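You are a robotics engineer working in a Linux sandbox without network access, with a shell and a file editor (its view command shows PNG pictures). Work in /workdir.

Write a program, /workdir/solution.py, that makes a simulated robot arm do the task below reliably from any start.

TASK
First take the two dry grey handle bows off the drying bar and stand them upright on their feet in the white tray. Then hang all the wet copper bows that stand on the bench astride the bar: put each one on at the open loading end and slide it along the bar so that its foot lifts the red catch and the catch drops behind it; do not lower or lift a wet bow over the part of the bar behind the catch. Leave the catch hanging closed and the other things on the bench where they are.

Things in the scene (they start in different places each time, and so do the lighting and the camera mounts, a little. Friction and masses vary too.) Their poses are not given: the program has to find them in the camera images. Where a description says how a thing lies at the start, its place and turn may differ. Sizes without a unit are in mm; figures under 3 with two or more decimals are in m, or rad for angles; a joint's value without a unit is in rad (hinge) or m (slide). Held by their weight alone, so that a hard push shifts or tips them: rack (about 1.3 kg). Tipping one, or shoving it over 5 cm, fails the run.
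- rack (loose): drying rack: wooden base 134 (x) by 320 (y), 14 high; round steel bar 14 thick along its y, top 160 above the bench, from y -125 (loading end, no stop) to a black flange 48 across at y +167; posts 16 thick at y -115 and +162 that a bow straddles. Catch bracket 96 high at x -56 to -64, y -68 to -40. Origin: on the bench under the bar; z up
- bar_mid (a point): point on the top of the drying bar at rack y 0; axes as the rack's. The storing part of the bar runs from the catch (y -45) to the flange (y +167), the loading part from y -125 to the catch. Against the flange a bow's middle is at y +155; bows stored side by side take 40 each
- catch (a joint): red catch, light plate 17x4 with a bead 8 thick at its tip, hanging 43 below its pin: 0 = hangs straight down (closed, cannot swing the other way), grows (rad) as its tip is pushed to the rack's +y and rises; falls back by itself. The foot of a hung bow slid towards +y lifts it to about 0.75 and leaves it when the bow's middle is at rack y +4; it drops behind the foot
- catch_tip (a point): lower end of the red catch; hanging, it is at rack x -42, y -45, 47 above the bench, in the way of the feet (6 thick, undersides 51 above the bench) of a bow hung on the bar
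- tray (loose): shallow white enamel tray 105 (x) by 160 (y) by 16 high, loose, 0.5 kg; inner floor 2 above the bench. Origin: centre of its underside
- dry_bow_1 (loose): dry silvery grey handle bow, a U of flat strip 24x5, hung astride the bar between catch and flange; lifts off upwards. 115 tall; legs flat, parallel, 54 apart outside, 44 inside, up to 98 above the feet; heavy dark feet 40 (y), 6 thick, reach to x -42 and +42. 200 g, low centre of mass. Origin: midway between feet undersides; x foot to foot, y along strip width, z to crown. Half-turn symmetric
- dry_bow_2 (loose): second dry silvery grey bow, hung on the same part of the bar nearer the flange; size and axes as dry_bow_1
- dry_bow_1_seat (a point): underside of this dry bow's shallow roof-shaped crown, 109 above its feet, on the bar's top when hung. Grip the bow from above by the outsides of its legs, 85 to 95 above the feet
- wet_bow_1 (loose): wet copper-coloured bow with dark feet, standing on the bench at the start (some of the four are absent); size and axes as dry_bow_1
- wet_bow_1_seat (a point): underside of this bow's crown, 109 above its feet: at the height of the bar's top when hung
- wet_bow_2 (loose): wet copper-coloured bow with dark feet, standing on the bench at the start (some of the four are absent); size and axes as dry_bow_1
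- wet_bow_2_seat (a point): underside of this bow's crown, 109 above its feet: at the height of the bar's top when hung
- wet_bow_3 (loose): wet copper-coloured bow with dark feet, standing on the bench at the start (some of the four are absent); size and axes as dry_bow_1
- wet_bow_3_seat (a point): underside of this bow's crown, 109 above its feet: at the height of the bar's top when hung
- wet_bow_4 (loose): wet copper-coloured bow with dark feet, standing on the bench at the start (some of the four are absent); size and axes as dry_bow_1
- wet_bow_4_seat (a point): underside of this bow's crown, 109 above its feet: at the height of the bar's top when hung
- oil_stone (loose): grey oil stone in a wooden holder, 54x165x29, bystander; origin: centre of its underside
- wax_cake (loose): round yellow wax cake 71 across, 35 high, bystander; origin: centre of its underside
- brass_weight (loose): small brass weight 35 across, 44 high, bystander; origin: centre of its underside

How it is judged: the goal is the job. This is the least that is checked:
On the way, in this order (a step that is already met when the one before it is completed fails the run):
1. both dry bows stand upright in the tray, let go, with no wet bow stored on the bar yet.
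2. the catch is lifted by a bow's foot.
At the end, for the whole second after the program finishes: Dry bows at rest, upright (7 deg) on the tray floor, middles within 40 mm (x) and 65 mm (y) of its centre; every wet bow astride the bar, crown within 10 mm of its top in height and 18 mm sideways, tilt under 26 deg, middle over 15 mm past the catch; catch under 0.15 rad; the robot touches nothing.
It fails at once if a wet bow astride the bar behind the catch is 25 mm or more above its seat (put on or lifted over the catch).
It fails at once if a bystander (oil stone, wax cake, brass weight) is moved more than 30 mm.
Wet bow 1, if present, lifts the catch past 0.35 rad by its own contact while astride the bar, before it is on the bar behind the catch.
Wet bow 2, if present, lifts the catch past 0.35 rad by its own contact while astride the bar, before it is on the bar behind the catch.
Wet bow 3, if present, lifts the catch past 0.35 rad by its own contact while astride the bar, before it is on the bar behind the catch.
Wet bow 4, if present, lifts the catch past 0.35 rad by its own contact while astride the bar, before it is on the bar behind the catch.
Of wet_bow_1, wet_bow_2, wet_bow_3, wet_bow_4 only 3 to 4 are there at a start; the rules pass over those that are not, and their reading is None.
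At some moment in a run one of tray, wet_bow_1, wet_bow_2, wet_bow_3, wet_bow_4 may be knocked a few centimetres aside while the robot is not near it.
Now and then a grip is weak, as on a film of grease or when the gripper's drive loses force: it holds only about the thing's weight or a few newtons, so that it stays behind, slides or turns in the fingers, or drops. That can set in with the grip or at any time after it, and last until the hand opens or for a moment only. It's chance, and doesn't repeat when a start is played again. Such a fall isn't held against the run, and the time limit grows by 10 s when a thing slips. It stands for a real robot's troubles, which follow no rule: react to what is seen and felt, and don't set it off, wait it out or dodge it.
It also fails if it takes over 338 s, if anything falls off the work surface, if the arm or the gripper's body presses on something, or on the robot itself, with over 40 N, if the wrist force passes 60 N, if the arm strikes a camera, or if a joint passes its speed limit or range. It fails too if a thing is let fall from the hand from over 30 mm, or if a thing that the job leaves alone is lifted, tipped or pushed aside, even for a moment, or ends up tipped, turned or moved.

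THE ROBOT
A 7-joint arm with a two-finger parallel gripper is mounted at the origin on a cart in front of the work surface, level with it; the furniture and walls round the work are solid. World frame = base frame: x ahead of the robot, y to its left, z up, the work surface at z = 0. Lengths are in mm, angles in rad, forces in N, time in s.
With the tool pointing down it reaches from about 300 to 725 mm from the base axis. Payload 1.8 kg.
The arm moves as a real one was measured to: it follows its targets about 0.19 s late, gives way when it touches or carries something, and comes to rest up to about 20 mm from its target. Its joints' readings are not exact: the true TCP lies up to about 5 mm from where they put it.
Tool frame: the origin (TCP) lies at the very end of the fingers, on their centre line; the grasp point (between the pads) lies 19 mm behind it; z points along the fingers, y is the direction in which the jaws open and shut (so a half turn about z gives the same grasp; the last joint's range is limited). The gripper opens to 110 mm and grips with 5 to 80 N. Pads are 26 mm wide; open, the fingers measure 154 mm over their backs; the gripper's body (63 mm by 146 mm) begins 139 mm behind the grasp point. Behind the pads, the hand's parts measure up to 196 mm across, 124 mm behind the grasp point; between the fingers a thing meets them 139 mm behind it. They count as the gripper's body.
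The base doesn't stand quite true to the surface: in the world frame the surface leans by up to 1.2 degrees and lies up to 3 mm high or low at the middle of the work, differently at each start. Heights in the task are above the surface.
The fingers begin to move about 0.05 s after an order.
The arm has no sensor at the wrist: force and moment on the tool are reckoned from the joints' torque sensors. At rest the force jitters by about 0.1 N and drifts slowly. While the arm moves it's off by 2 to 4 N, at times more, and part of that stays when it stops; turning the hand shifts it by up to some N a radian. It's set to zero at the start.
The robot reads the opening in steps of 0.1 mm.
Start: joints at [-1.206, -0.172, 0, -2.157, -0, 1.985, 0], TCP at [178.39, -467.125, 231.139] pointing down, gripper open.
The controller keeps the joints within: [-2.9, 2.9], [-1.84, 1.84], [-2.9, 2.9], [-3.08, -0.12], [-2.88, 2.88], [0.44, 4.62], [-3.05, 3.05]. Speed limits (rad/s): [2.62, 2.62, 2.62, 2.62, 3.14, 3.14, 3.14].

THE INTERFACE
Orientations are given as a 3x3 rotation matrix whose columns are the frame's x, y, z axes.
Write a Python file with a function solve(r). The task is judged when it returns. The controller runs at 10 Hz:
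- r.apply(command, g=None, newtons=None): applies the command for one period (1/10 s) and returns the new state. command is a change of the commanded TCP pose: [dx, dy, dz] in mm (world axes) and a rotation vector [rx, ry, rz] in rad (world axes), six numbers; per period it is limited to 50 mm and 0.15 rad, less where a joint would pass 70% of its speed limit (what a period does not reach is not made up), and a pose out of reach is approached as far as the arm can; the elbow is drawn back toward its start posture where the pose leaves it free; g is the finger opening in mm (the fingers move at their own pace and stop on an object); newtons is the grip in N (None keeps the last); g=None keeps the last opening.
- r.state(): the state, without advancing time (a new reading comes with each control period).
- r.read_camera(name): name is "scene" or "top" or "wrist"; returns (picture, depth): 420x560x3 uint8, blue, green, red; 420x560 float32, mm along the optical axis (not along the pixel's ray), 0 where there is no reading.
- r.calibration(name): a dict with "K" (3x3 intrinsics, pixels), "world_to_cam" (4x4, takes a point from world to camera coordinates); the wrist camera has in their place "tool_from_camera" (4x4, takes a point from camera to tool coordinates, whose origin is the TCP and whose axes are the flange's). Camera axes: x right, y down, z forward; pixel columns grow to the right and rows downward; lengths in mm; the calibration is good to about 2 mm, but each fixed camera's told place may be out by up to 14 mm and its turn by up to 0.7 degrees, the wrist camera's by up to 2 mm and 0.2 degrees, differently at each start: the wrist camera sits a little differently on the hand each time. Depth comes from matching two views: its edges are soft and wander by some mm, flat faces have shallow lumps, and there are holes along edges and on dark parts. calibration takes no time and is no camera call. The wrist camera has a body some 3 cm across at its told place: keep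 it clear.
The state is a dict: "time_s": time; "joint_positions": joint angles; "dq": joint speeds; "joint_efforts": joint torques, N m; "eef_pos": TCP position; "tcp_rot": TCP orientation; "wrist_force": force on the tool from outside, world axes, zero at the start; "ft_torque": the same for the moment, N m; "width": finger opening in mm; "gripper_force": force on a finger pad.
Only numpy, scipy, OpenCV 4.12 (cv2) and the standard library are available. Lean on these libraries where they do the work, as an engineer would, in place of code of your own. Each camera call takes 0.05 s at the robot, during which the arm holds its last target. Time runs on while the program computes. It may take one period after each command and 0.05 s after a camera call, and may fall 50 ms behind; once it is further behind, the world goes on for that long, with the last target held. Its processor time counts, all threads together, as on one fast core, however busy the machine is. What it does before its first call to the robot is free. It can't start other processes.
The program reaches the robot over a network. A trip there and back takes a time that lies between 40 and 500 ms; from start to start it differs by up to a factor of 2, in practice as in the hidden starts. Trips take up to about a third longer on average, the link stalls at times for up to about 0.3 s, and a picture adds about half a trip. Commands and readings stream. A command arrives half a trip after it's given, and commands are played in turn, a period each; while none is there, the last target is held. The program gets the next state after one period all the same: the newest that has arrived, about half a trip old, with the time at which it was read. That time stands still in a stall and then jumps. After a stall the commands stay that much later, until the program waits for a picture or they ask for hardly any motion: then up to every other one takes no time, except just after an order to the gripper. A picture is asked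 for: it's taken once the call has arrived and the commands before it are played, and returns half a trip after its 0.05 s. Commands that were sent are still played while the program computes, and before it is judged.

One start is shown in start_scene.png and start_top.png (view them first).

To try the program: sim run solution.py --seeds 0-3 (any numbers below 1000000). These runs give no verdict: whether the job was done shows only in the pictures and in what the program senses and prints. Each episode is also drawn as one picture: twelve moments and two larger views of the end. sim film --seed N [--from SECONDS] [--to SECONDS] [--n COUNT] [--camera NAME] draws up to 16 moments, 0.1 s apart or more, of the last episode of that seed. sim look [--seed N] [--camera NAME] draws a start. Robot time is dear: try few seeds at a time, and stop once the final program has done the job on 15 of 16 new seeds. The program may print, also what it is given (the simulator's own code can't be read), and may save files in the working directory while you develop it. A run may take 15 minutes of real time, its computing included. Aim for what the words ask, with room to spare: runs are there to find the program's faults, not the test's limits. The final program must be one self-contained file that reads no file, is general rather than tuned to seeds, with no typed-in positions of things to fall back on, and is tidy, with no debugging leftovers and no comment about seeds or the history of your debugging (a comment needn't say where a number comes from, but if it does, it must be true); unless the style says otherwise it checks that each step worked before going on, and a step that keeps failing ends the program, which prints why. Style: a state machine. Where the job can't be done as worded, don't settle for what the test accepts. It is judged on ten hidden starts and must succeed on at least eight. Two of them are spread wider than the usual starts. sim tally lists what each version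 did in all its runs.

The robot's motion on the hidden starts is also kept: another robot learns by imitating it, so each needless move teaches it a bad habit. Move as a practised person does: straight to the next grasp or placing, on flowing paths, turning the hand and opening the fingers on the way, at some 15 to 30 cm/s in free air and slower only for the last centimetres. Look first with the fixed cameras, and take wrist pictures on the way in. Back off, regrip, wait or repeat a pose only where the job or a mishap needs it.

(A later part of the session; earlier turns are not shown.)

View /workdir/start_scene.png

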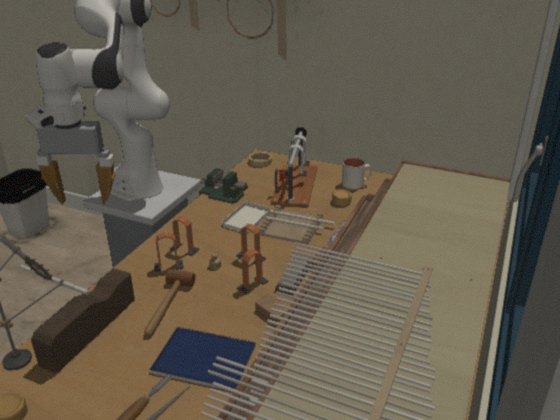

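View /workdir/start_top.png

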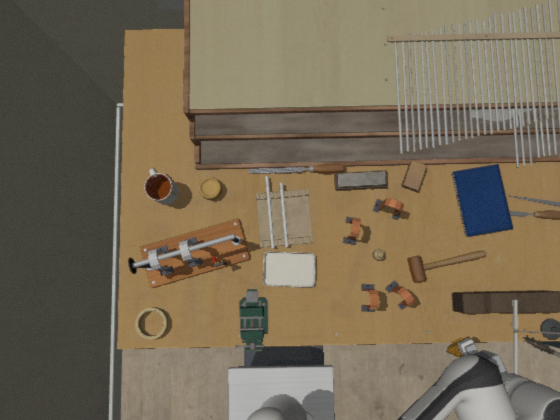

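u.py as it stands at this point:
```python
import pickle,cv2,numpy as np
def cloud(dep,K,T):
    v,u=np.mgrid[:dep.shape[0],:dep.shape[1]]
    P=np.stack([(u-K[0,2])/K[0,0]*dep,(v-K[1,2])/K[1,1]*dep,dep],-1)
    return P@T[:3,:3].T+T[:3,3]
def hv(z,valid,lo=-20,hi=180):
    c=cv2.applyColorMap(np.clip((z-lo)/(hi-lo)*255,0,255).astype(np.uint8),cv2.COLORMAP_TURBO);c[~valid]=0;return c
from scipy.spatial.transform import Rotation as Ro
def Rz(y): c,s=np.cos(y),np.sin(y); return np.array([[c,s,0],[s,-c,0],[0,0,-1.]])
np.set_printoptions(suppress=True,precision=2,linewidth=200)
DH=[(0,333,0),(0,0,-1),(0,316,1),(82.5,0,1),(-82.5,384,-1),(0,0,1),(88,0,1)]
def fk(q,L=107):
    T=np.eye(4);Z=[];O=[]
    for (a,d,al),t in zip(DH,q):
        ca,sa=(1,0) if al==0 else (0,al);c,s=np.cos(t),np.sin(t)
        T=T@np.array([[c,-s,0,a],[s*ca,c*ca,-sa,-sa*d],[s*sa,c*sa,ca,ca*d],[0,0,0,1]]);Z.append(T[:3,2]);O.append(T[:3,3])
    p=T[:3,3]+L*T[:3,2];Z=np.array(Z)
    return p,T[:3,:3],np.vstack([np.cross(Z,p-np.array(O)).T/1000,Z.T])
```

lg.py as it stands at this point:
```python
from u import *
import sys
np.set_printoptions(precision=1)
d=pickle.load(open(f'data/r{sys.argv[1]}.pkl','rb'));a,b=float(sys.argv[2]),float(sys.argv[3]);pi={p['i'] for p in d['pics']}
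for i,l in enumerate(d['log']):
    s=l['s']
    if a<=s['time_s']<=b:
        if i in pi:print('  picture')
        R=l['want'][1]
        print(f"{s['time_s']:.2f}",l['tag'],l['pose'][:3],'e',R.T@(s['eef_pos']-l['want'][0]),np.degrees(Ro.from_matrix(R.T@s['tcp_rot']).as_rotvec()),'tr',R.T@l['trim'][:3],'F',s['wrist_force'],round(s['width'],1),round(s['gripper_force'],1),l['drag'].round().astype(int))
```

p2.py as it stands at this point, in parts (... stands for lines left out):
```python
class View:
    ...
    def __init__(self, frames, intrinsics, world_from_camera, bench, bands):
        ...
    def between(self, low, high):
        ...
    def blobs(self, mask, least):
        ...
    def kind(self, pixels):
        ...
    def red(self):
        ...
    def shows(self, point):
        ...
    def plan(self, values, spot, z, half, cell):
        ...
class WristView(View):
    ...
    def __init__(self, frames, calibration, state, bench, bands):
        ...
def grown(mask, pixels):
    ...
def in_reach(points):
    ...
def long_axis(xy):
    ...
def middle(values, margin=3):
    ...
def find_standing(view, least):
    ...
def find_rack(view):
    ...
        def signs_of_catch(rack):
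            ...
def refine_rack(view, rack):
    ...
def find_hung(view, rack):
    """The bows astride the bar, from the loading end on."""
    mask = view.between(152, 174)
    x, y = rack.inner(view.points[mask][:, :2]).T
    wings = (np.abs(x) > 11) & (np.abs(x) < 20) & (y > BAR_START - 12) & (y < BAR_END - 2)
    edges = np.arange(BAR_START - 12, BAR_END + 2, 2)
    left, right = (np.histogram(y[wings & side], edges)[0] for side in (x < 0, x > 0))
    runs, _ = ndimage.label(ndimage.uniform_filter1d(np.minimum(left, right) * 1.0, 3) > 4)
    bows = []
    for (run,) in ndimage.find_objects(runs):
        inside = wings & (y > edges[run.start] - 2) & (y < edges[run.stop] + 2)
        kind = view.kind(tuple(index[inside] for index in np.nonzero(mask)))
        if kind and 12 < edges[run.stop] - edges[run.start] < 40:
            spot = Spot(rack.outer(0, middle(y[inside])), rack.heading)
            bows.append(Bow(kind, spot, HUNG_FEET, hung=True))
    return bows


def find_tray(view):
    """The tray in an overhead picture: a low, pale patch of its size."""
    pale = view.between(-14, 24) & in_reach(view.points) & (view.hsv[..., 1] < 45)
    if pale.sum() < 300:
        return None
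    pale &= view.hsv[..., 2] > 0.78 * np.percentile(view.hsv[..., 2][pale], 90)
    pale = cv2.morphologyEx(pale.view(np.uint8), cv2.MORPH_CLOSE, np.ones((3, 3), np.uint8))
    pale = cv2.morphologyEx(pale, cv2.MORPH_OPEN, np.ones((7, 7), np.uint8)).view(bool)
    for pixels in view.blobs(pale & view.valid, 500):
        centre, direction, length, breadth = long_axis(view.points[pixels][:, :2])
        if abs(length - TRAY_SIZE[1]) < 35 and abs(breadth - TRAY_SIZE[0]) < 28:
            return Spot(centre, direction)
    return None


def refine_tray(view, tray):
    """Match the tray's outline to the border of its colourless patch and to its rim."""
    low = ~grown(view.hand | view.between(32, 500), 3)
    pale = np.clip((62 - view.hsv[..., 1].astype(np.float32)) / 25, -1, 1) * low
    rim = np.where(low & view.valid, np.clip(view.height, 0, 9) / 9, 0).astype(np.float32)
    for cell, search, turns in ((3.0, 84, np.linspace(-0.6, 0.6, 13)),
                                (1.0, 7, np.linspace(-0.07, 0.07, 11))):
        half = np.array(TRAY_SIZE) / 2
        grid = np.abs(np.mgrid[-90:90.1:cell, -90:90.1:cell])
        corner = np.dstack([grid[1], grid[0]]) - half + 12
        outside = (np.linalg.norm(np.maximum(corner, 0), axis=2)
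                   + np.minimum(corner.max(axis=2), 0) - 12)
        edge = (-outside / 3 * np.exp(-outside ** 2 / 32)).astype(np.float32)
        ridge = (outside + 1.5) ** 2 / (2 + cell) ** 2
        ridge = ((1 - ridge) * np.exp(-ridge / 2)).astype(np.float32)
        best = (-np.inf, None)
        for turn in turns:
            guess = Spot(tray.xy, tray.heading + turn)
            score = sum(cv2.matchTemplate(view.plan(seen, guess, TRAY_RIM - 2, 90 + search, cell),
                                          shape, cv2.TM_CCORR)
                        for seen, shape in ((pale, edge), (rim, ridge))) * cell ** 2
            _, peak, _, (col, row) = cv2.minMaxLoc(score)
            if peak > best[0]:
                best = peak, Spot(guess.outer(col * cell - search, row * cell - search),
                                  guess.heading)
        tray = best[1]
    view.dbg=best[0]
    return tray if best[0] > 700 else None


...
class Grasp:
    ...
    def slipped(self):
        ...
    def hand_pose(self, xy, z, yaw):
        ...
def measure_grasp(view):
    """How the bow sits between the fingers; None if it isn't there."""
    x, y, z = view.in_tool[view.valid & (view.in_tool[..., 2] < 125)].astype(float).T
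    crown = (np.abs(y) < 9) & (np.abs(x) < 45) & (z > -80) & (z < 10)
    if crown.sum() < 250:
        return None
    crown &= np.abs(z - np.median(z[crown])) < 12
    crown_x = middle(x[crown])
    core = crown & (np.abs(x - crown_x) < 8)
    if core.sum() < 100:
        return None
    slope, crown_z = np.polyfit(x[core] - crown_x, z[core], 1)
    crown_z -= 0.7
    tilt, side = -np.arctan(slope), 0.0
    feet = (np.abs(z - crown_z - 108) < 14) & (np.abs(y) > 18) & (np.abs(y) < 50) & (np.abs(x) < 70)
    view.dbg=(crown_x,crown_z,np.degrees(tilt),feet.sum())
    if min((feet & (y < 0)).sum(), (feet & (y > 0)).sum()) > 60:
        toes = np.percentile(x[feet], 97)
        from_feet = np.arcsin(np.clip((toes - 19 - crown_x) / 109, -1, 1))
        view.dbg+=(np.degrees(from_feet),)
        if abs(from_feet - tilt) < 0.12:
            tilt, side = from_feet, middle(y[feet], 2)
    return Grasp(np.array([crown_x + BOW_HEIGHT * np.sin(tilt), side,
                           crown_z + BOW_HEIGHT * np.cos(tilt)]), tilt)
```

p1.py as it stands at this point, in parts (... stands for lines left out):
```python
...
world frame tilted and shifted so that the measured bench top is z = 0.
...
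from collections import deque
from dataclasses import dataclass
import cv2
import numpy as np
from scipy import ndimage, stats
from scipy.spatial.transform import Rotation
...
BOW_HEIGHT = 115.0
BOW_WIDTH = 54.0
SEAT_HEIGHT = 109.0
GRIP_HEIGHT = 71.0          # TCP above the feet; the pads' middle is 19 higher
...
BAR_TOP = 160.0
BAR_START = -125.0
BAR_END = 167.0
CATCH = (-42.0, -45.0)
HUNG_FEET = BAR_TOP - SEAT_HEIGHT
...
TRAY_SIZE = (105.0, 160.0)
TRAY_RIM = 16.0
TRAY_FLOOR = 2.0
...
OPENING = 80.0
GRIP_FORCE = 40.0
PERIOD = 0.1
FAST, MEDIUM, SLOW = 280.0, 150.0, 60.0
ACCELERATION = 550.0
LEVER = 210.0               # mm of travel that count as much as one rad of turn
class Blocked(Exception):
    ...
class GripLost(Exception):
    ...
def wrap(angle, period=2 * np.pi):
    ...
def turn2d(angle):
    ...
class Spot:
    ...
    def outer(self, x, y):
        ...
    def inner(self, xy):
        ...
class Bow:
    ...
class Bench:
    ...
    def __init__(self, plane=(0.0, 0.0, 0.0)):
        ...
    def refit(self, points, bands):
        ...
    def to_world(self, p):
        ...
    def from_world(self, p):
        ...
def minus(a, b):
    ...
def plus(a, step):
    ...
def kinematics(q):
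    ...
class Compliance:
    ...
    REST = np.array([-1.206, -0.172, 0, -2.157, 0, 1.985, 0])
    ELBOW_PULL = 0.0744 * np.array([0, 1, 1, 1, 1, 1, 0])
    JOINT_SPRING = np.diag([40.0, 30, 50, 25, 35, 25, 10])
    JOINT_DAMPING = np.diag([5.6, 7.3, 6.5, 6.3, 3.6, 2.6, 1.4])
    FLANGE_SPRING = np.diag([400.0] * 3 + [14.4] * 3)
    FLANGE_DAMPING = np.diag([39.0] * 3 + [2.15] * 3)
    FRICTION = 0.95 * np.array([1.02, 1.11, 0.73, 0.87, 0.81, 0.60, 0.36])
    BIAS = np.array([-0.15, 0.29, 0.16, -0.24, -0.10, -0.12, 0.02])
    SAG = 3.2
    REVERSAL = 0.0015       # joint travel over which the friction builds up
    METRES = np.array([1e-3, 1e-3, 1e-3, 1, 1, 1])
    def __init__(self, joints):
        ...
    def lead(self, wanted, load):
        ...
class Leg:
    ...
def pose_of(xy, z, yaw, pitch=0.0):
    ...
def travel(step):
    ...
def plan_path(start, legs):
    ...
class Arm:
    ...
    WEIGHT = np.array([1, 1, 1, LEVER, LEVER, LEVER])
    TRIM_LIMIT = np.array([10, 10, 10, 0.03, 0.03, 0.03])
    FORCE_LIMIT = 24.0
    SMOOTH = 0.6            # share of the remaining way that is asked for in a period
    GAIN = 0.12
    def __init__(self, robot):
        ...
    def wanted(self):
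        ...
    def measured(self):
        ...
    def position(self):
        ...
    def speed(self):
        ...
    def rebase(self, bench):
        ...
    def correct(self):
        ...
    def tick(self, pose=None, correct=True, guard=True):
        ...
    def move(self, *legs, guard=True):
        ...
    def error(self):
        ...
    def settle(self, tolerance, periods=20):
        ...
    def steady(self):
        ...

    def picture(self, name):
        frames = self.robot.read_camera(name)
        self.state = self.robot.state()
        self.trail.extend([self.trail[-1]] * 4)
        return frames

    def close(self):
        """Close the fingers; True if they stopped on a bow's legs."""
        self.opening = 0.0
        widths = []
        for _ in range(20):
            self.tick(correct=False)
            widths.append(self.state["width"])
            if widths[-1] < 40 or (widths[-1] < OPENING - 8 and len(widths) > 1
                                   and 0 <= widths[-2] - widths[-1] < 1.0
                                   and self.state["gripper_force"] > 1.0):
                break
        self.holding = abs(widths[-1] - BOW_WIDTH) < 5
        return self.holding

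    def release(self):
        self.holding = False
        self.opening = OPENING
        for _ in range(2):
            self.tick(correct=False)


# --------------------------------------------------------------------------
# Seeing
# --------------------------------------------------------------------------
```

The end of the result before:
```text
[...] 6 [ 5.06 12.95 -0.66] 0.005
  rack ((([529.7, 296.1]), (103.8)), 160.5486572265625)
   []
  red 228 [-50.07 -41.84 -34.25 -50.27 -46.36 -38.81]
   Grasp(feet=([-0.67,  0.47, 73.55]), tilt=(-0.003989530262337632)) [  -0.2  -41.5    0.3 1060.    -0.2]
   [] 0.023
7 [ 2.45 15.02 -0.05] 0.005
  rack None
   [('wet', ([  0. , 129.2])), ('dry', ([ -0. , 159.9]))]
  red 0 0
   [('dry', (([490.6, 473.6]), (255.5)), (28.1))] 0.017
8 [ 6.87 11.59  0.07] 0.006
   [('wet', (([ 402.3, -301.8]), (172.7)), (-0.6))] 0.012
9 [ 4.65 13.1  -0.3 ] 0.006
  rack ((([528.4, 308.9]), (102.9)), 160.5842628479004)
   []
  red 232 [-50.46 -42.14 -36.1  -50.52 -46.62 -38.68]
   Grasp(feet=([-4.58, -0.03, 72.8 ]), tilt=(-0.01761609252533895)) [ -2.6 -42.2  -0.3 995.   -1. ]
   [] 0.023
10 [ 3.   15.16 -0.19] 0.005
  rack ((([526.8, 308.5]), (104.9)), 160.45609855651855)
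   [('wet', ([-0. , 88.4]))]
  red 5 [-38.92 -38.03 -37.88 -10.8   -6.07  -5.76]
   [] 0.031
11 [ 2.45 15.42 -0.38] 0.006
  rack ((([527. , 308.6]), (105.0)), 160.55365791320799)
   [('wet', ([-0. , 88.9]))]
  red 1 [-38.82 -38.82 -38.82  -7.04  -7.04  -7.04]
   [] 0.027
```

```bash
cd /workdir; python3 - <<'E'
s=open('p2.py').read()
a=s.index("        inside = wings & (y > edges");b=s.index("def find_tray")
s=s[:a]+'''        start, end = edges[run.start] - 2, edges[run.stop] + 2
        count = max(1, round((end - start + 8) / 38))
        borders = np.linspace(start, end, count + 1)
        for low, high in zip(borders, borders[1:]):
            inside = wings & (y > low) & (y < high)
            kind = view.kind(tuple(index[inside] for index in np.nonzero(mask)))
            if kind and high - low > 16:
                spot = Spot(rack.outer(0, middle(y[inside])), rack.heading)
                bows.append(Bow(kind, spot, HUNG_FEET, hung=True))
    return bows


def catch_is_raised(view, rack):
    """True if the red catch is seen reaching out along the bar."""
    x, y = rack.inner(view.points[view.red() & view.between(40, 100)][:, :2]).T
    plate = (np.abs(x - CATCH[0]) < 8) & (np.abs(y - CATCH[1]) < 45)
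    return plate.sum() > 30 and np.percentile(y[plate], 90) > CATCH[1] + 12


'''+s[b:]
s=s.replace("    view.dbg=best[0]\n","").replace("best[0] > 700","best[0] > 1200")
s=s.replace("    view.dbg=(crown_x,crown_z,np.degrees(tilt),feet.sum())\n","").replace("        view.dbg+=(np.degrees(from_feet),)\n","")
open('p2.py','w').write(s)
s=open('p1.py').read()
a=s.index("    def close(self)");b=s.index("    def release")
s=s[:a]+'''    def close(self):
        """Close the fingers; True if they stopped on a bow's legs."""
        self.opening = 0.0
        for _ in range(20):
            self.tick(correct=False)
            width = self.state["width"]
            if width < BOW_WIDTH - 10 or (width < BOW_WIDTH + 3 and self.state["gripper_force"] > 0.5):
                break
        self.holding = abs(width - BOW_WIDTH) < 6
        return self.holding

    def halt(self):
        """Give up the current path: the wanted pose becomes the one last read."""
        rot = self.bench.rot.T @ self.state["tcp_rot"]
        yaw = np.arctan2(rot[0, 1], -rot[1, 1])
        self.pose = pose_of(self.position(), self.position()[2],
                            self.pose[3] + wrap(yaw - self.pose[3]), self.pose[4])

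'''+s[b:]
s=s.replace("        for _ in range(2):\n            self.tick(correct=False)","        for _ in range(2):\n            self.tick(correct=False, guard=False)")
open('p1.py','w').write(s)
E
cat > p3.py <<'E'


# --------------------------------------------------------------------------
# The job
# --------------------------------------------------------------------------

class GiveUp(Exception):
    """A step keeps failing."""


def hand_yaw(spot, preferred, limit=2.7):
    """Of the two ways to grip at a spot, the nearest one that the last joint allows."""
    bearing = np.arctan2(spot.xy[1], spot.xy[0])
    turn = wrap(spot.heading - bearing, np.pi)
    yaws = [bearing + t for t in (turn - np.pi, turn, turn + np.pi) if abs(t) < limit]
    return min(yaws, key=lambda yaw: abs(yaw - preferred))


def distance(a, b):
    return float(np.linalg.norm(a - b))


class Job:
    """The state machine. Each state is a method that returns the next one."""

    TRIES = 5               # per bow
    BENCH_CLEAR = 140.0     # above standing bows and whatever else is on the bench
    RACK_CLEAR = 192.0      # above the bar, its bows and its flange
    ENTRY = -165.0          # rack y at which a wet bow is lined up with the bar

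    def __init__(self, robot):
        self.arm = Arm(robot)
        self.cameras = {name: robot.calibration(name) for name in ("top", "wrist")}
        self.rack = self.tray = None
        self.bar_top = BAR_TOP
        self.shift = np.zeros(2)    # from the top camera's places to the wrist camera's
        self.todo = []              # bows still to be moved
        self.placed = []            # dry bows in the tray
        self.slots = []             # rack y for each wet bow still to be hung
        self.wet_count = 0
        self.bow = None             # the bow being moved
        self.grasp = None
        self.site = None            # where to look for it after a mishap
        self.failures = 0

    def run(self):
        state = self.survey
        while state is not None:
            try:
                state = state()
            except GripLost:
                state = self.mishap("the bow slipped from the fingers")
            except Blocked:
                self.arm.halt()
                state = self.mishap("the hand was blocked")

    def report(self, text):
        print(f"{self.arm.state['time_s']:6.1f} s  {text}")

    def fail(self, reason):
        self.report(reason)
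        self.failures += 1
        if self.failures >= self.TRIES:
            raise GiveUp(f"{reason}, and that was failure {self.failures} of this step")

    def mishap(self, reason):
        self.site = self.arm.position()[:2]
        self.fail(reason)
        return self.recover

    # ---- looking and travelling ----

    def look(self, level=True):
        """A wrist picture; with `level` it also updates the bench frame."""
        self.arm.steady()
        view = WristView(self.arm.picture("wrist"), self.cameras["wrist"], self.arm.state,
                         self.arm.bench, (7, 4, 3, 2.5) if level else ())
        self.arm.rebase(view.bench)
        return view

    def look_from_top(self):
        camera = self.cameras["top"]
        view = View(self.arm.picture("top"), camera["K"], np.linalg.inv(camera["world_to_cam"]),
                    Bench(), (22, 14, 9, 6, 4, 4))
        view.points[..., :2] += self.shift.astype(np.float32)
        return view

    def update_rack(self, view):
        found = refine_rack(view, self.rack)
        if found:
            self.rack, self.bar_top = found
        return found is not None

    def rack_yaw(self):
        bearing = np.arctan2(self.rack.xy[1], self.rack.xy[0])
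        return bearing + wrap(self.rack.heading - bearing)

    def over_rack(self, xy):
        x, y = self.rack.inner(xy).T
        return (np.abs(x) < 95) & (y > self.ENTRY + 8) & (y < BAR_END + 70)

    def transit(self, goal):
        """Rise clear and fly straight to the goal, no higher than the things below need."""
        start = self.arm.pose.copy()
        below = GRIP_HEIGHT if self.arm.holding else 5.0
        shares = np.linspace(0, 1, 41)
        line = start + shares[:, None] * (goal - start)
        high = self.over_rack(line[:, :2])
        floor = np.where(high, self.RACK_CLEAR, self.BENCH_CLEAR) + below
        floor[0], floor[-1] = max(floor[0], start[2]), goal[2]
        legs, i = [], 0
        while i < len(shares) - 1:
            line[i, 2] = floor[i]
            legs.append(Leg(line[i], FAST, 35 if high[i] else 55))
            slopes = (floor[i + 1:] - floor[i]) / (shares[i + 1:] - shares[i])
            i += 1 + np.flatnonzero(slopes > slopes.max() - 1e-6)[-1]
        self.arm.move(*legs, Leg(goal))

    def descend(self, goal, clear):
        """Be over the goal by the height `clear`, then go straight down."""
        above, near = goal.copy(), goal.copy()
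        above[2] = min(self.arm.pose[2], clear + 12)
        near[2] += 12
        self.arm.move(Leg(above, 200, 22), Leg(near, 200), Leg(goal, 80))

    # ---- states ----

    def survey(self):
        """Find the rack, the tray and the wet bows from above."""
        self.arm.opening = OPENING
        view = self.look_from_top()
        self.rack, self.tray = find_rack(view), find_tray(view)
        self.todo = [bow for bow in find_standing(view, 30) if bow.kind == "wet"]
        if self.rack is None or self.tray is None or not self.todo:
            self.fail("the top camera doesn't show rack, tray and wet bows")
            return self.survey
        self.arm.rebase(Bench((*view.bench.plane[:2], view.bench.plane[2])))
        self.wet_count = count = len(self.todo)
        last = 24.0 if count > 3 else 34.0
        self.slots = list(np.linspace(min(149.0, last + 46 * (count - 1)), last, count))
        return self.inspect_rack

    def inspect_rack(self):
        """On the way in to the first dry bow, measure the rack and both dry bows."""
        rough = self.rack
        self.transit(pose_of(rough.outer(0, 20), 270 + 20 * self.failures, self.rack_yaw()))
        view = self.look()
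        dry = [b for b in find_hung(view, self.rack) if b.kind == "dry"] if self.update_rack(view) else []
        shift = self.rack.xy - rough.xy
        self.shift += shift
        for spot in [self.tray] + [bow.spot for bow in self.todo]:
            spot.xy = spot.xy + shift
        if len(dry) != 2:
            self.fail(f"{len(dry)} dry bows are seen on the bar")
            return self.inspect_rack
        self.todo += dry[1:]
        self.bow, self.failures = dry[0], 0
        return self.grip

    def choose(self):
        """The dry bows come first; then the wet bow nearest to the loading end."""
        self.failures = 0
        if not self.todo:
            self.bow = None
            return self.check_result
        entry = self.rack.outer(0, self.ENTRY)
        self.bow = min(self.todo, key=lambda b: (b.kind == "wet", distance(b.spot.xy, entry)))
        self.todo.remove(self.bow)
        return self.approach

    def approach(self):
        """Go to just above the bow and measure it there."""
        bow = self.bow
        yaw = self.rack_yaw() if bow.hung else hand_yaw(bow.spot, self.rack_yaw())
        self.transit(pose_of(bow.spot.xy, bow.feet + BOW_HEIGHT + 50, yaw))
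        self.site = bow.spot.xy
        if self.identify(self.look(), 90):
            return self.grip
        self.fail(f"the {bow.kind} bow isn't where it was")
        return self.recover

    def identify(self, view, radius):
        """Find the bow being moved near `site`; bows that are accounted for don't count."""
        seen = [b for b in find_standing(view, 200)
                if abs(self.rack.inner(b.spot.xy)[0]) > 30 or b.feet < 20]
        if self.over_rack(self.site) or self.over_rack(self.arm.pose[:2]):
            self.update_rack(view)
            hung = find_hung(view, self.rack)
            if self.bow.kind == "wet":
                stored = self.slots[0] + 25 if len(self.slots) < self.wet_count else np.inf
                hung = [b for b in hung if self.rack.inner(b.spot.xy)[1] < stored][:1]
            seen += hung
        seen = [b for b in seen if b.kind == self.bow.kind]
        for other in self.todo + self.placed:
            twin = min(seen, key=lambda b: distance(b.spot.xy, other.spot.xy), default=None)
            if twin and other.kind == twin.kind and distance(twin.spot.xy, other.spot.xy) < 20:
                other.spot = twin.spot
                seen.remove(twin)
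        bow = min(seen, key=lambda b: distance(b.spot.xy, self.site), default=None)
        if bow is None or distance(bow.spot.xy, self.site) > radius:
            return False
        self.bow = bow
        return True

    def grip(self):
        """Come down round the bow and close on its legs."""
        bow = self.bow
        yaw = self.rack_yaw() if bow.hung else hand_yaw(bow.spot, self.arm.pose[3], 2.95)
        clear = self.RACK_CLEAR - 10 if bow.hung else bow.feet + BOW_HEIGHT + 10
        self.descend(pose_of(bow.spot.xy, bow.feet + GRIP_HEIGHT, yaw), clear)
        self.arm.settle((3, 4, 9))
        if not self.arm.close():
            return self.mishap(f"the fingers closed to {self.arm.state['width']:.0f} mm")
        if bow.kind == "dry":
            return self.carry_to_tray
        if bow.hung:
            self.grasp = Grasp(np.array([0.0, 0.0, GRIP_HEIGHT]), 0.0)
            return self.slide
        return self.carry_to_rack

    def tray_place(self):
        """A free place in the tray, and the hand's yaw for it."""
        yaw = hand_yaw(self.tray, self.rack_yaw())
        tray = Spot(self.tray.xy, yaw)
        y = 29.0
        if self.placed:
            taken = tray.inner(self.placed[0].spot.xy)[1]
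            y = np.clip(taken - 58 if taken > -2 else taken + 58, -48, 48)
        return tray.outer(0, y), yaw

    def carry_to_tray(self):
        """Bring the dry bow over the tray; measure the tray and the grasp."""
        xy, yaw = self.tray_place()
        self.transit(pose_of(xy, self.BENCH_CLEAR + GRIP_HEIGHT, yaw))
        view = self.look()
        self.grasp = measure_grasp(view)
        if self.grasp is None:
            return self.mishap("the bow isn't seen in the hand")
        tray = refine_tray(view, self.tray)
        if tray is None:
            self.fail("the tray isn't where it was")
            self.tray = find_tray(self.look_from_top()) or self.tray
            return self.carry_to_tray
        moved = distance(tray.xy, self.tray.xy) > 25
        for bow in self.placed:
            bow.spot = Spot(tray.outer(*self.tray.inner(bow.spot.xy)), tray.heading)
            for seen in find_standing(view, 200):
                if seen.kind == "dry" and distance(seen.spot.xy, tray.xy) < 70:
                    bow.spot = seen.spot
        self.tray = tray
        if moved:
            self.report("the tray has been moved")
        return self.stand_in_tray

    def stand_in_tray(self):
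        """Set the dry bow down, let go and see that it stands."""
        xy, yaw = self.tray_place()
        self.descend(self.grasp.hand_pose(xy, TRAY_FLOOR, yaw), 120 + GRIP_HEIGHT)
        self.arm.settle((3, 3, 3.5))
        self.arm.release()
        for bow in find_standing(self.look(level=False), 200):
            if distance(bow.spot.xy, xy) < 10 and bow.feet < TRAY_FLOOR + 4.5:
                self.placed.append(bow)
                self.report("a dry bow stands in the tray")
                return self.choose
        return self.mishap("the dry bow doesn't stand on the tray's floor")

    def carry_to_rack(self):
        """Line the wet bow up before the loading end; measure the bar and the grasp."""
        self.transit(pose_of(self.rack.outer(0, self.ENTRY), self.BENCH_CLEAR + GRIP_HEIGHT,
                             self.rack_yaw()))
        view = self.look()
        self.grasp = measure_grasp(view)
        if self.grasp is None:
            return self.mishap("the bow isn't seen in the hand")
        if not self.update_rack(view):
            self.fail("the bar isn't seen")
            return self.carry_to_rack
        return self.slide

    def slide(self):
        """Thread the wet bow on, slide it under the catch to its place and let go."""
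        slot = self.slots[0]

        def at(y, lift):
            return self.grasp.hand_pose(self.rack.outer(0, y),
                                        self.bar_top - SEAT_HEIGHT + lift, self.rack_yaw())

        if self.bow.hung:
            start = Leg(at(self.rack.inner(self.bow.spot.xy)[1] + 4, 1.5), SLOW, 2)
        else:
            start = Leg(at(-102, 2.0), MEDIUM, 28)
        self.arm.move(start, Leg(at(slot - 15, 2.0), MEDIUM), Leg(at(slot, 1.0), SLOW))
        self.arm.settle((2.5, 4, 4))
        self.arm.release()
        for bow in find_hung(self.look(level=False), self.rack):
            if bow.kind == "wet" and -10 < self.rack.inner(bow.spot.xy)[1] - slot < 20:
                self.slots.pop(0)
                self.report("a wet bow hangs behind the catch")
                return self.choose
        return self.mishap("the wet bow isn't at its place on the bar")

    def recover(self):
        """Let go, rise and look for the bow."""
        self.arm.release()
        yaw = self.arm.pose[3]
        behind = self.site - 35 * np.array([np.cos(yaw), np.sin(yaw)])
        self.transit(pose_of(behind, 270, yaw))
        if self.identify(self.look(), 300):
            return self.approach if distance(self.bow.spot.xy, self.site) > 60 else self.grip
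        raise GiveUp("lost")

    def check_result(self):
        """Lift the hand away and check the bar, the catch and the tray."""
        self.transit(pose_of(self.arm.pose, 250, self.arm.pose[3]))
        view = self.look()
        hung = find_hung(view, self.rack)
        print([(b.kind,self.rack.inner(b.spot.xy)[1].round()) for b in hung], catch_is_raised(view,self.rack))
        print([(b.kind,self.tray.inner(b.spot.xy).round()) for b in find_standing(self.look_from_top(),30)])
        return None


def solve(r):
    job = Job(r)
    try:
        job.run()
    except GiveUp as reason:
        job.report(f"giving up: {reason}")
E
cat >> dev.py <<'E'
def _tag(n):
    f=getattr(Job,n)
    def g(self,*a):
        _TAG[0]=n
        if n in('slide','stand_in_tray'):print('   grasp',self.grasp.feet.round(1),round(np.degrees(self.grasp.tilt),1),'rack',self.rack.xy.round(1),round(np.degrees(self.rack.heading),1),round(self.bar_top,1))
        return f(self,*a)
    setattr(Job,n,g)
for _n in 'survey inspect_rack approach grip carry_to_tray stand_in_tray carry_to_rack slide recover check_result set_upright search'.split():
    if hasattr(Job,_n):_tag(_n)
E
cat > mk <<'E'
cat p1.py p2.py p3.py > solution.py; cat solution.py dev.py $1 > t.py
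E
sh mk; time sim run t.py --seeds 0-3
```

```text
seed 0: ran (64.28 s, 0.24 s of it while the program computed)
  peaks (forces smoothed over 0.04 s; joint_speed as a share of its limit): {'wrist_N': 4.02, 'joint_speed': 0.35}
  printed:
       grasp [-2.1 -0.1 71. ] -0.6 rack [526.5 297.7] 103.5 160.4
      11.9 s  a dry bow stands in the tray
       grasp [-1.3  0.4 71.2] -0.7 rack [524.2 297.1] 103.4 160.5
      22.8 s  a dry bow stands in the tray
       grasp [-2.1  0.4 70.8] -0.2 rack [529.9 296.2] 103.5 160.5
      34.8 s  a wet bow hangs behind the catch
       grasp [-2.6  0.  70.9] -0.4 rack [529.6 296.2] 103.8 160.6
      47.7 s  a wet bow hangs behind the catch
       grasp [-1.9 -0.4 70.9] -0.5 rack [530.2 295.9] 103.5 160.5
      60.6 s  a wet bow hangs behind the catch
    [('wet', np.float64(34.0)), ('wet', np.float64(80.0)), ('wet', np.float64(126.0))] False
    [('dry', array([-15.,  30.])), ('dry', array([-15., -24.]))]
    REC 79367
seed 1: ran (77.16 s, 0.22 s of it while the program computed)
  peaks (forces smoothed over 0.04 s; joint_speed as a share of its limit): {'wrist_N': 3.8, 'joint_speed': 0.3}
  printed:
       9.4 s  the tray has been moved
       grasp [-0.4 -1.7 71.3] -0.2 rack [512.6 292.9] 122.2 160.4
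      11.9 s  a dry bow stands in the tray
       grasp [-1.3 -1.8 71.4] -0.5 rack [511.4 292.1] 122.1 160.6
      21.9 s  a dry bow stands in the tray
       grasp [-2.7 -1.6 71.1] -0.4 rack [531.6 266.3] 122.3 160.5
      33.5 s  a wet bow hangs behind the catch
       grasp [-2.5 -1.7 70.5] -0.8 rack [532.  266.5] 122.3 160.6
      46.7 s  a wet bow hangs behind the catch
       grasp [-1.6 -1.4 70.9] 0.0 rack [532.1 266.7] 122.4 160.4
      59.7 s  a wet bow hangs behind the catch
       grasp [-2.  -1.9 71.2] -0.3 rack [532.3 266.1] 122.4 160.5
      73.5 s  a wet bow hangs behind the catch
    [('wet', np.float64(23.0)), ('wet', np.float64(63.0)), ('wet', np.float64(104.0)), ('wet', np.float64(141.0))] False
    [('dry', array([-11.,  50.])), ('dry', array([-11.,  -6.]))]
    REC 89831
seed 2: ran (68.54 s, 0.21 s of it while the program computed)
  peaks (forces smoothed over 0.04 s; joint_speed as a share of its limit): {'wrist_N': 6.33, 'joint_speed': 0.37}
  printed:
       grasp [-1.8  0.7 73.4] -0.7 rack [505.3 286.4] 105.0 159.3
      12.4 s  a dry bow stands in the tray
      18.0 s  the bow slipped from the fingers
       grasp [-1.8  0.6 73.7] -0.6 rack [503.3 285.9] 105.0 159.3
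      27.7 s  a dry bow stands in the tray
       grasp [-2.5  0.2 71.6] -0.8 rack [508.7 283.2] 105.3 159.3
      39.8 s  a wet bow hangs behind the catch
       grasp [-2.3  0.4 71.1] -0.6 rack [508.6 283.9] 105.1 159.3
      52.6 s  a wet bow hangs behind the catch
       grasp [-1.6  0.  71.9] -0.2 rack [509.  284.7] 104.6 159.4
      65.0 s  a wet bow hangs behind the catch
    [('wet', np.float64(34.0)), ('wet', np.float64(87.0)), ('wet', np.float64(125.0))] False
    [('dry', array([ 4., 28.])), ('dry', array([  3., -29.]))]
    REC 1888
seed 3: ran (82.6 s, 0.22 s of it while the program computed)
  peaks (forces smoothed over 0.04 s; joint_speed as a share of its limit): {'wrist_N': 4.29, 'joint_speed': 0.35}
  printed:
       grasp [-0.9 -1.1 72.3] -0.5 rack [508.4 241.1] 114.9 159.9
      12.6 s  a dry bow stands in the tray
       grasp [-1.3 -1.1 72.1] -0.4 rack [506.6 240.3] 114.8 160.1
      23.8 s  a dry bow stands in the tray
       grasp [-1.9 -0.6 70.7] -0.3 rack [511.2 239.6] 115.2 160.1
      36.6 s  a wet bow hangs behind the catch
       grasp [-1.2 -0.7 70.8] -0.3 rack [511.7 239. ] 115.3 160.1
      50.6 s  a wet bow hangs behind the catch
       grasp [-1.8 -0.7 70.1] -0.5 rack [511.8 239.6] 115.1 160.1
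      64.6 s  a wet bow hangs behind the catch
       grasp [-2.  -0.3 70.6] -0.4 rack [512.2 238.8] 115.0 160.1
      78.7 s  a wet bow hangs behind the catch
    [('wet', np.float64(24.0)), ('wet', np.float64(67.0)), ('wet', np.float64(108.0)), ('wet', np.float64(149.0))] False
    [('dry', array([ 7., 31.])), ('dry', array([  4., -28.]))]
    REC 92615
seed 0 drawn, picture: /workdir/pics/film_21_0.png
seed 1 drawn, picture: /workdir/pics/film_21_1.png
seed 2 drawn, picture: /workdir/pics/film_21_2.png
seed 3 drawn, picture: /workdir/pics/film_21_3.png
4 run

real	1m32.365s
user	0m0.026s
sys	0m0.000s
```

```bash
cd /workdir; cat > an.py <<'E'
from u import *
from solution import *
import sys
np.set_printoptions(precision=1)
for n in sys.argv[1:]:
    d=pickle.load(open(f'data/r{n}.pkl','rb'));c=d['cal']['top'];log=d['log']
    v=View(d['pics'][0]['f'],c['K'],np.linalg.inv(c['world_to_cam']),Bench(),(22,14,9,6,4,4));rack=find_rack(v);b=v.bench;print(n)
    for k,p in enumerate(d['pics']):
        if p['name']!='wrist' or p['tag'] not in('inspect_rack','carry_to_rack','slide','check_result'):continue
        v=WristView(p['f'],d['cal']['wrist'],p['s'],b,(7,4,3,2.5) if p['tag']!='slide' else ());b=v.bench
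        r=refine_rack(v,rack)
        if p['tag']=='carry_to_rack':
            rack=r[0];g=measure_grasp(v);i=p['i'];j=d['pics'][k+1]['i']
            P=np.array([b.from_world(l['s']['eef_pos']+l['s']['tcp_rot']@g.feet) for l in log[i:j]]);L=rack.inner(P[:,:2]);m=L[:,1]>-70
            F=np.array([l['s']['wrist_force'] for l in log[i:j]])[m]
            print(' entry q',np.degrees(p['s']['joint_positions']).round(),b.plane*[1e3,1e3,1],'x',L[m,0].min().round(1),L[m,0].max().round(1),'z',(P[m,2].min()-r[1]+109).round(1),(P[m,2].max()-r[1]+109).round(1),'Fptp',np.ptp(F,axis=0))
        else:
            m=v.between(154,164);q=rack.inner(v.points[m][:,:2]);ty=rack.inner(b.from_world(p['s']['eef_pos'])[:2])[1];s=(abs(q[:,0])<14)&(q[:,1]<ty-20)&(q[:,1]>ty-50)
            print('   ',p['tag'],np.degrees(p['s']['joint_positions']).round(),'y',round(ty),'bar x',q[s,0].mean().round(1),'z',np.percentile(v.height[m][s],85).round(1),b.plane*[1e3,1e3,1])
E
python3 an.py 79367 89831 1888 92615; python3 lg.py 1888 15.5 18.6
```

View /workdir/pics/film_21_1.png

```text
79367
    inspect_rack [ 13.  10.  20. -92.  -3. 102. -70.] y 20 bar x -6.5 z 160.3 [ 2.8 15.  -0.6]
 entry q [   3.    3.   11. -111.   -0.  115.  -90.] [ 4.4 13.4 -0.3] x 0.1 1.9 z 1.6 3.9 Fptp [2.5 2.5 2.5]
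    slide [  32.   20.    8. -100.   -3.  121.  -62.] y 127 bar x -5.1 z 160.2 [ 4.4 13.4 -0.3]
 entry q [   2.    4.   11. -109.   -0.  114.  -90.] [ 4.7 12.8 -0.4] x -0.8 0.5 z 0.8 2.2 Fptp [1.7 2.2 2.8]
    slide [  28.   17.    8. -105.   -2.  123.  -66.] y 82 bar x -3.8 z 160.5 [ 4.7 12.8 -0.4]
 entry q [  -0.    5.   14. -109.   -1.  114.  -90.] [ 4.7 12.4 -0.4] x -0.6 0.7 z 0.8 2.1 Fptp [1.3 1.8 3. ]
    slide [  23.   14.   10. -109.   -2.  124.  -70.] y 35 bar x -3.8 z 160.5 [ 4.7 12.4 -0.4]
    check_result [ 26.   9.   6. -97.  -1. 107. -71.] y 36 bar x -3.3 z 160.6 [ 3.4 15.7 -0.5]
89831
    inspect_rack [  14.    6.   18. -100.   -1.  105.  -92.] y 18 bar x -0.3 z 163.7 [-10.9   2.9   4.5]
 entry q [   3.   13.   12.  -99.   -3.  111. -106.] [-9.6  0.6  4.5] x -0.8 0.3 z 0.7 2.4 Fptp [2.  2.3 3.7]
    slide [  32.   13.    9. -111.   -2.  124.  -80.] y 151 bar x -4.8 z 161.0 [-9.6  0.6  4.5]
 entry q [   4.   15.    9.  -96.   -2.  110. -109.] [-9.3 -0.1  4.3] x -1.0 0.4 z 0.3 1.8 Fptp [1.9 2.  2.6]
    slide [  29.   13.    8. -112.   -1.  124.  -85.] y 109 bar x -4.7 z 161.2 [-9.3 -0.1  4.3]
 entry q [   1.   16.   12.  -95.   -4.  110. -108.] [-9.6  0.7  4.3] x -0.5 0.3 z 0.6 1.8 Fptp [2.3 1.3 2.3]
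    slide [  24.   12.    9. -113.   -2.  124.  -88.] y 67 bar x -4.1 z 161.0 [-9.6  0.7  4.3]
 entry q [  -1.   16.   14.  -95.   -4.  110. -108.] [-10.1   0.5   4.4] x 0.0 0.6 z 1.7 3.0 Fptp [2.3 1.1 3.5]
    slide [  20.   13.    9. -112.   -2.  124.  -92.] y 26 bar x -3.6 z 161.0 [-10.1   0.5   4.4]
    check_result [  23.    7.    6. -101.   -1.  107.  -93.] y 26 bar x -2.2 z 160.8 [-10.9   3.2   4.6]
1888
    inspect_rack [  13.    4.   19. -100.   -1.  104.  -75.] y 20 bar x -6.8 z 159.6 [10.8 19.  -5.4]
 entry q [   1.    0.   11. -115.    1.  116.  -93.] [12.3 18.1 -5.7] x -0.7 0.7 z 0.6 2.0 Fptp [2.  2.9 3.6]
    slide [  31.   15.    9. -109.   -2.  125.  -64.] y 127 bar x -5.1 z 158.0 [12.3 18.1 -5.7]
 entry q [   1.    1.   12. -114.    0.  116.  -93.] [12.2 17.9 -5.6] x -0.8 0.7 z 0.8 2.1 Fptp [2.  1.6 4. ]
    slide [  27.   12.   10. -113.   -1.  126.  -68.] y 81 bar x -4.9 z 158.3 [12.2 17.9 -5.6]
 entry q [   2.    1.   11. -114.    0.  116.  -93.] [12.3 17.9 -5.7] x -0.5 0.9 z 1.4 2.7 Fptp [2.  2.3 3. ]
    slide [  23.   10.    9. -116.   -1.  127.  -72.] y 35 bar x -4.7 z 158.3 [12.3 17.9 -5.7]
    check_result [  26.    4.    6. -105.    0.  109.  -72.] y 36 bar x -4.0 z 159.5 [10.7 20.5 -5.8]
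92615
    inspect_rack [  11.   -3.   16. -110.    1.  108.  -90.] y 23 bar x 7.6 z 159.8 [ 25.1   9.6 -16.2]
 entry q [   0.    3.    9. -113.   -0.  117. -106.] [ 26.3   6.9 -16.5] x -0.8 0.2 z 1.0 2.3 Fptp [1.6 1.6 2.2]
    slide [  31.    9.   10. -119.   -2.  129.  -73.] y 150 bar x -4.8 z 160.3 [ 26.3   6.9 -16.5]
 entry q [  -2.    4.   11. -111.   -1.  117. -106.] [ 26.4   6.6 -16.6] x -0.2 0.9 z 1.6 3.3 Fptp [2.1 2.3 2.6]
    slide [  27.    7.   10. -121.   -2.  129.  -78.] y 108 bar x -4.4 z 160.2 [ 26.4   6.6 -16.6]
 entry q [  -3.    4.   12. -111.   -1.  117. -106.] [ 26.5   6.7 -16.6] x -0.6 0.6 z 1.5 3.0 Fptp [1.6 1.8 1.6]
    slide [  22.    6.   10. -122.   -1.  130.  -82.] y 67 bar x -4.3 z 160.2 [ 26.5   6.7 -16.6]
 entry q [  -3.    4.   12. -111.   -1.  116. -105.] [ 26.7   6.4 -16.7] x -0.6 0.4 z 1.4 2.4 Fptp [2.  1.3 2.5]
    slide [  18.    6.   10. -123.   -1.  130.  -86.] y 25 bar x -3.6 z 160.2 [ 26.7   6.4 -16.7]
    check_result [  22.   -2.    6. -112.   -0.  112.  -87.] y 27 bar x -2.9 z 160.0 [ 24.9   9.7 -16. ]
  picture
15.63 grip [473.8 402.6 212.9] e [-0.5  0.5 -2.5] [-0.  -0.4  0. ] tr [ 0.  -0.1  0.2] F [-2.7  0.8  0.2] 80.0 0.0 [ 1  0 -1 -1  1  1 -1]
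15.75 grip [472.9 402.4 205. ] e [ -0.4   1.4 -10.4] [ 0.  -0.4  0.1] tr [ 0.  -0.1  0.2] F [-2.7  0.7  0.2] 80.0 0.0 [ 1  0 -1 -1  1  1 -1]
15.83 grip [471.7 402.2 192. ] e [ -0.5   2.6 -23.4] [ 0.  -0.4  0.1] tr [ 0.  -0.1  0.2] F [-2.6  0.8  0.2] 80.0 0.0 [ 1  1 -1 -1  1  1 -1]
15.93 grip [471.1 402.1 174.2] e [ -0.4   3.1 -40.3] [ 0.  -0.2  0.2] tr [ 0.  -0.1  0.2] F [-2.7  1.1  1.4] 80.0 0.0 [ 1  1 -1 -1  0  1 -1]
15.99 grip [471.1 402.1 155.5] e [ -0.4   3.2 -56.8] [ 0.  -0.1  0.2] tr [ 0.  -0.1  0.2] F [-2.3  1.   2.5] 80.0 0.0 [ 1  1 -1 -1 -1  1  0]
16.10 grip [471.1 402.1 141. ] e [ -0.9   1.9 -63.7] [ 0.  -0.1  0.1] tr [ 0.  -0.1  0.2] F [-2.3  1.3  2.4] 80.0 0.0 [ 1  1 -1 -1 -1  1  1]
16.24 grip [471.1 402.1 131.5] e [ -1.    0.1 -56.6] [ 0.  -0.1  0.1] tr [ 0.  -0.1  0.2] F [-1.  -0.2  1.3] 80.0 0.0 [ 1  1 -1 -1 -1  1  1]
16.35 grip [471.1 402.1 124.6] e [ -0.6  -0.7 -45.6] [ 0.  -0.1  0. ] tr [ 0.1 -0.1  0.2] F [-1.3  0.5  0.6] 80.0 0.0 [ 1  1 -1 -1 -1  1  1]
16.43 grip [471.1 402.1 122. ] e [ -0.6  -0.8 -33.8] [ 0.1 -0.1 -0. ] tr [ 0.1 -0.   0.2] F [-1.3  1.2 -0.5] 80.0 0.0 [ 1  1 -1 -1 -1  1  1]
16.51 grip [471.1 402.1 122. ] e [ -0.6  -0.8 -22.5] [ 0.1 -0.1 -0. ] tr [ 0.1 -0.   0.2] F [-0.7  0.3 -0.5] 80.0 0.0 [ 1  1 -1 -1  0  1  0]
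16.61 grip [471.1 402.1 122. ] e [ -0.6  -0.7 -11.4] [ 0.2 -0.1 -0. ] tr [ 0.1 -0.   0.2] F [-1.9  1.1  0.1] 80.0 0.0 [ 1  1 -1 -1  1  1  0]
16.73 grip [471.1 402.1 122. ] e [-0.4 -0.3 -3.7] [ 0.1 -0.  -0. ] tr [ 0.1 -0.   0.2] F [-1.4  0.1 -0.2] 80.0 0.0 [ 1  1 -1 -1  1  1 -1]
16.79 grip [471.1 402.1 122. ] e [-0.4 -0.2 -1.8] [ 0.1 -0.  -0. ] tr [ 0.1 -0.   0.2] F [-1.6 -0.3 -0.4] 80.0 0.0 [ 1  1 -1 -1  1  1 -1]
16.94 grip [471.1 402.1 122. ] e [-0.5 -0.  -0.6] [ 0.  -0.1 -0. ] tr [ 0.1 -0.   0.2] F [-1.9 -0.4  0.4] 80.0 0.0 [ 1  1 -1 -1  1  1 -1]
17.02 grip [471.1 402.1 122. ] e [-0.5  0.1 -0.7] [ 0.  -0.1 -0. ] tr [ 0.1 -0.   0.2] F [-1.8 -0.4  0.2] 80.0 0.0 [ 1  1 -1 -1  1  1 -1]
17.09 grip [471.1 402.1 122. ] e [-0.4  0.1 -0.6] [ 0.  -0.1 -0. ] tr [ 0.1 -0.   0.2] F [-1.9 -0.4  0.2] 78.4 0.0 [ 1  1 -1 -1  1  1 -1]
17.19 grip [471.1 402.1 122. ] e [-0.4 -0.1 -0.4] [ 0.  -0.1  0. ] tr [ 0.1 -0.   0.2] F [-3.1 -1.5  2.5] 51.9 40.0 [ 1  0 -1 -1  1  1 -1]
17.34 carry_to_tray [471.1 402.1 124.8] e [-0.4 -0.1  2.4] [ 0.  -0.1  0. ] tr [ 0.1 -0.   0.2] F [-2.7 -1.   3.8] 51.9 40.0 [ 1 -1 -1  1  1 -1 -1]
17.45 carry_to_tray [471.1 402.1 133. ] e [-0.4 -0.1 10.6] [ 0.  -0.1  0. ] tr [ 0.1 -0.   0.2] F [-2.1 -0.5  0.9] 53.3 9.9 [ 1 -1 -1  1  1 -1 -1]
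17.53 carry_to_tray [471.1 402.1 146.6] e [-0.4 -0.1 24.4] [ 0.  -0.1  0. ] tr [ 0.1 -0.   0.2] F [-2.  -0.5  0.7] 53.5 8.9 [ 1 -1 -1  1  1 -1 -1]
17.64 carry_to_tray [471.1 402.1 165.8] e [-0.4 -0.1 43.6] [ 0.  -0.1  0. ] tr [ 0.1 -0.   0.2] F [-1.9 -0.4  0.3] 53.5 8.8 [ 1 -1 -1  1  1 -1 -1]
17.72 carry_to_tray [471.1 402.1 190.5] e [-0.3  0.  67.6] [-0.  -0.1  0. ] tr [ 0.1 -0.   0.2] F [-2.  -0.5 -1.9] 53.3 8.8 [ 1 -1 -1  1  1 -1 -1]
17.82 carry_to_tray [471.1 402.1 217.1] e [-0.2  0.1 89.6] [-0.  -0.1  0. ] tr [ 0.1 -0.   0.2] F [-2.3 -0.1 -3. ] 53.3 8.8 [ 1 -1 -1  1  1 -1 -1]
17.95 carry_to_tray [471.  401.1 238.6] e [ 1.1  0.7 97.9] [-0. -0. -0.] tr [ 0.1 -0.   0.2] F [-2.3 -0.3 -3.3] 52.6 8.8 [ 1 -1 -1  1  1 -1 -1]
18.02 carry_to_tray [470.6 394.3 253.2] e [  7.7   3.  101.9] [-0.  -0.  -0.2] tr [ 0.1 -0.   0.2] F [-3.1 -2.   9.3] 43.4 12.3 [ 1 -1 -1  1  1 -1 -1]
18.14 recover [470.6 394.3 253.2] e [ 8.7  4.3 71.1] [-0.4  0.1 -0.2] tr [ 0.1 -0.   0.2] F [-1.2  0.6 -0.4] 4.2 0.0 [ 1 -1 -1  1  1 -1 -1]
18.24 recover [470.6 394.3 253.2] e [ 8.4  4.4 45.4] [-0.5  0.1 -0.2] tr [ 0.1 -0.   0.2] F [-0.8  1.5  1. ] 0.5 0.0 [ 1 -1 -1  1  1 -1 -1]
18.35 recover [471.4 392.2 254.6] e [ 9.5  3.6 21.7] [-0.5  0.2 -0.2] tr [ 0.1 -0.   0.2] F [-1.5  1.8  0.8] 0.5 0.0 [ 1 -1 -1  1  1 -1 -1]
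18.43 recover [473.8 386.1 258.6] e [13.   1.6 11.3] [-0.5  0.2 -0.1] tr [ 0.1 -0.   0.2] F [-2.2  1.1  1.6] 12.1 0.0 [ 1 -1 -1  1  1 -1 -1]
18.53 recover [477.4 376.9 264.6] e [19.3 -1.1  9.1] [-0.4  0.1  0. ] tr [ 0.  -0.   0.2] F [-2.   0.5  0.7] 49.4 0.0 [ 0 -1 -1  1  1 -1 -1]
```

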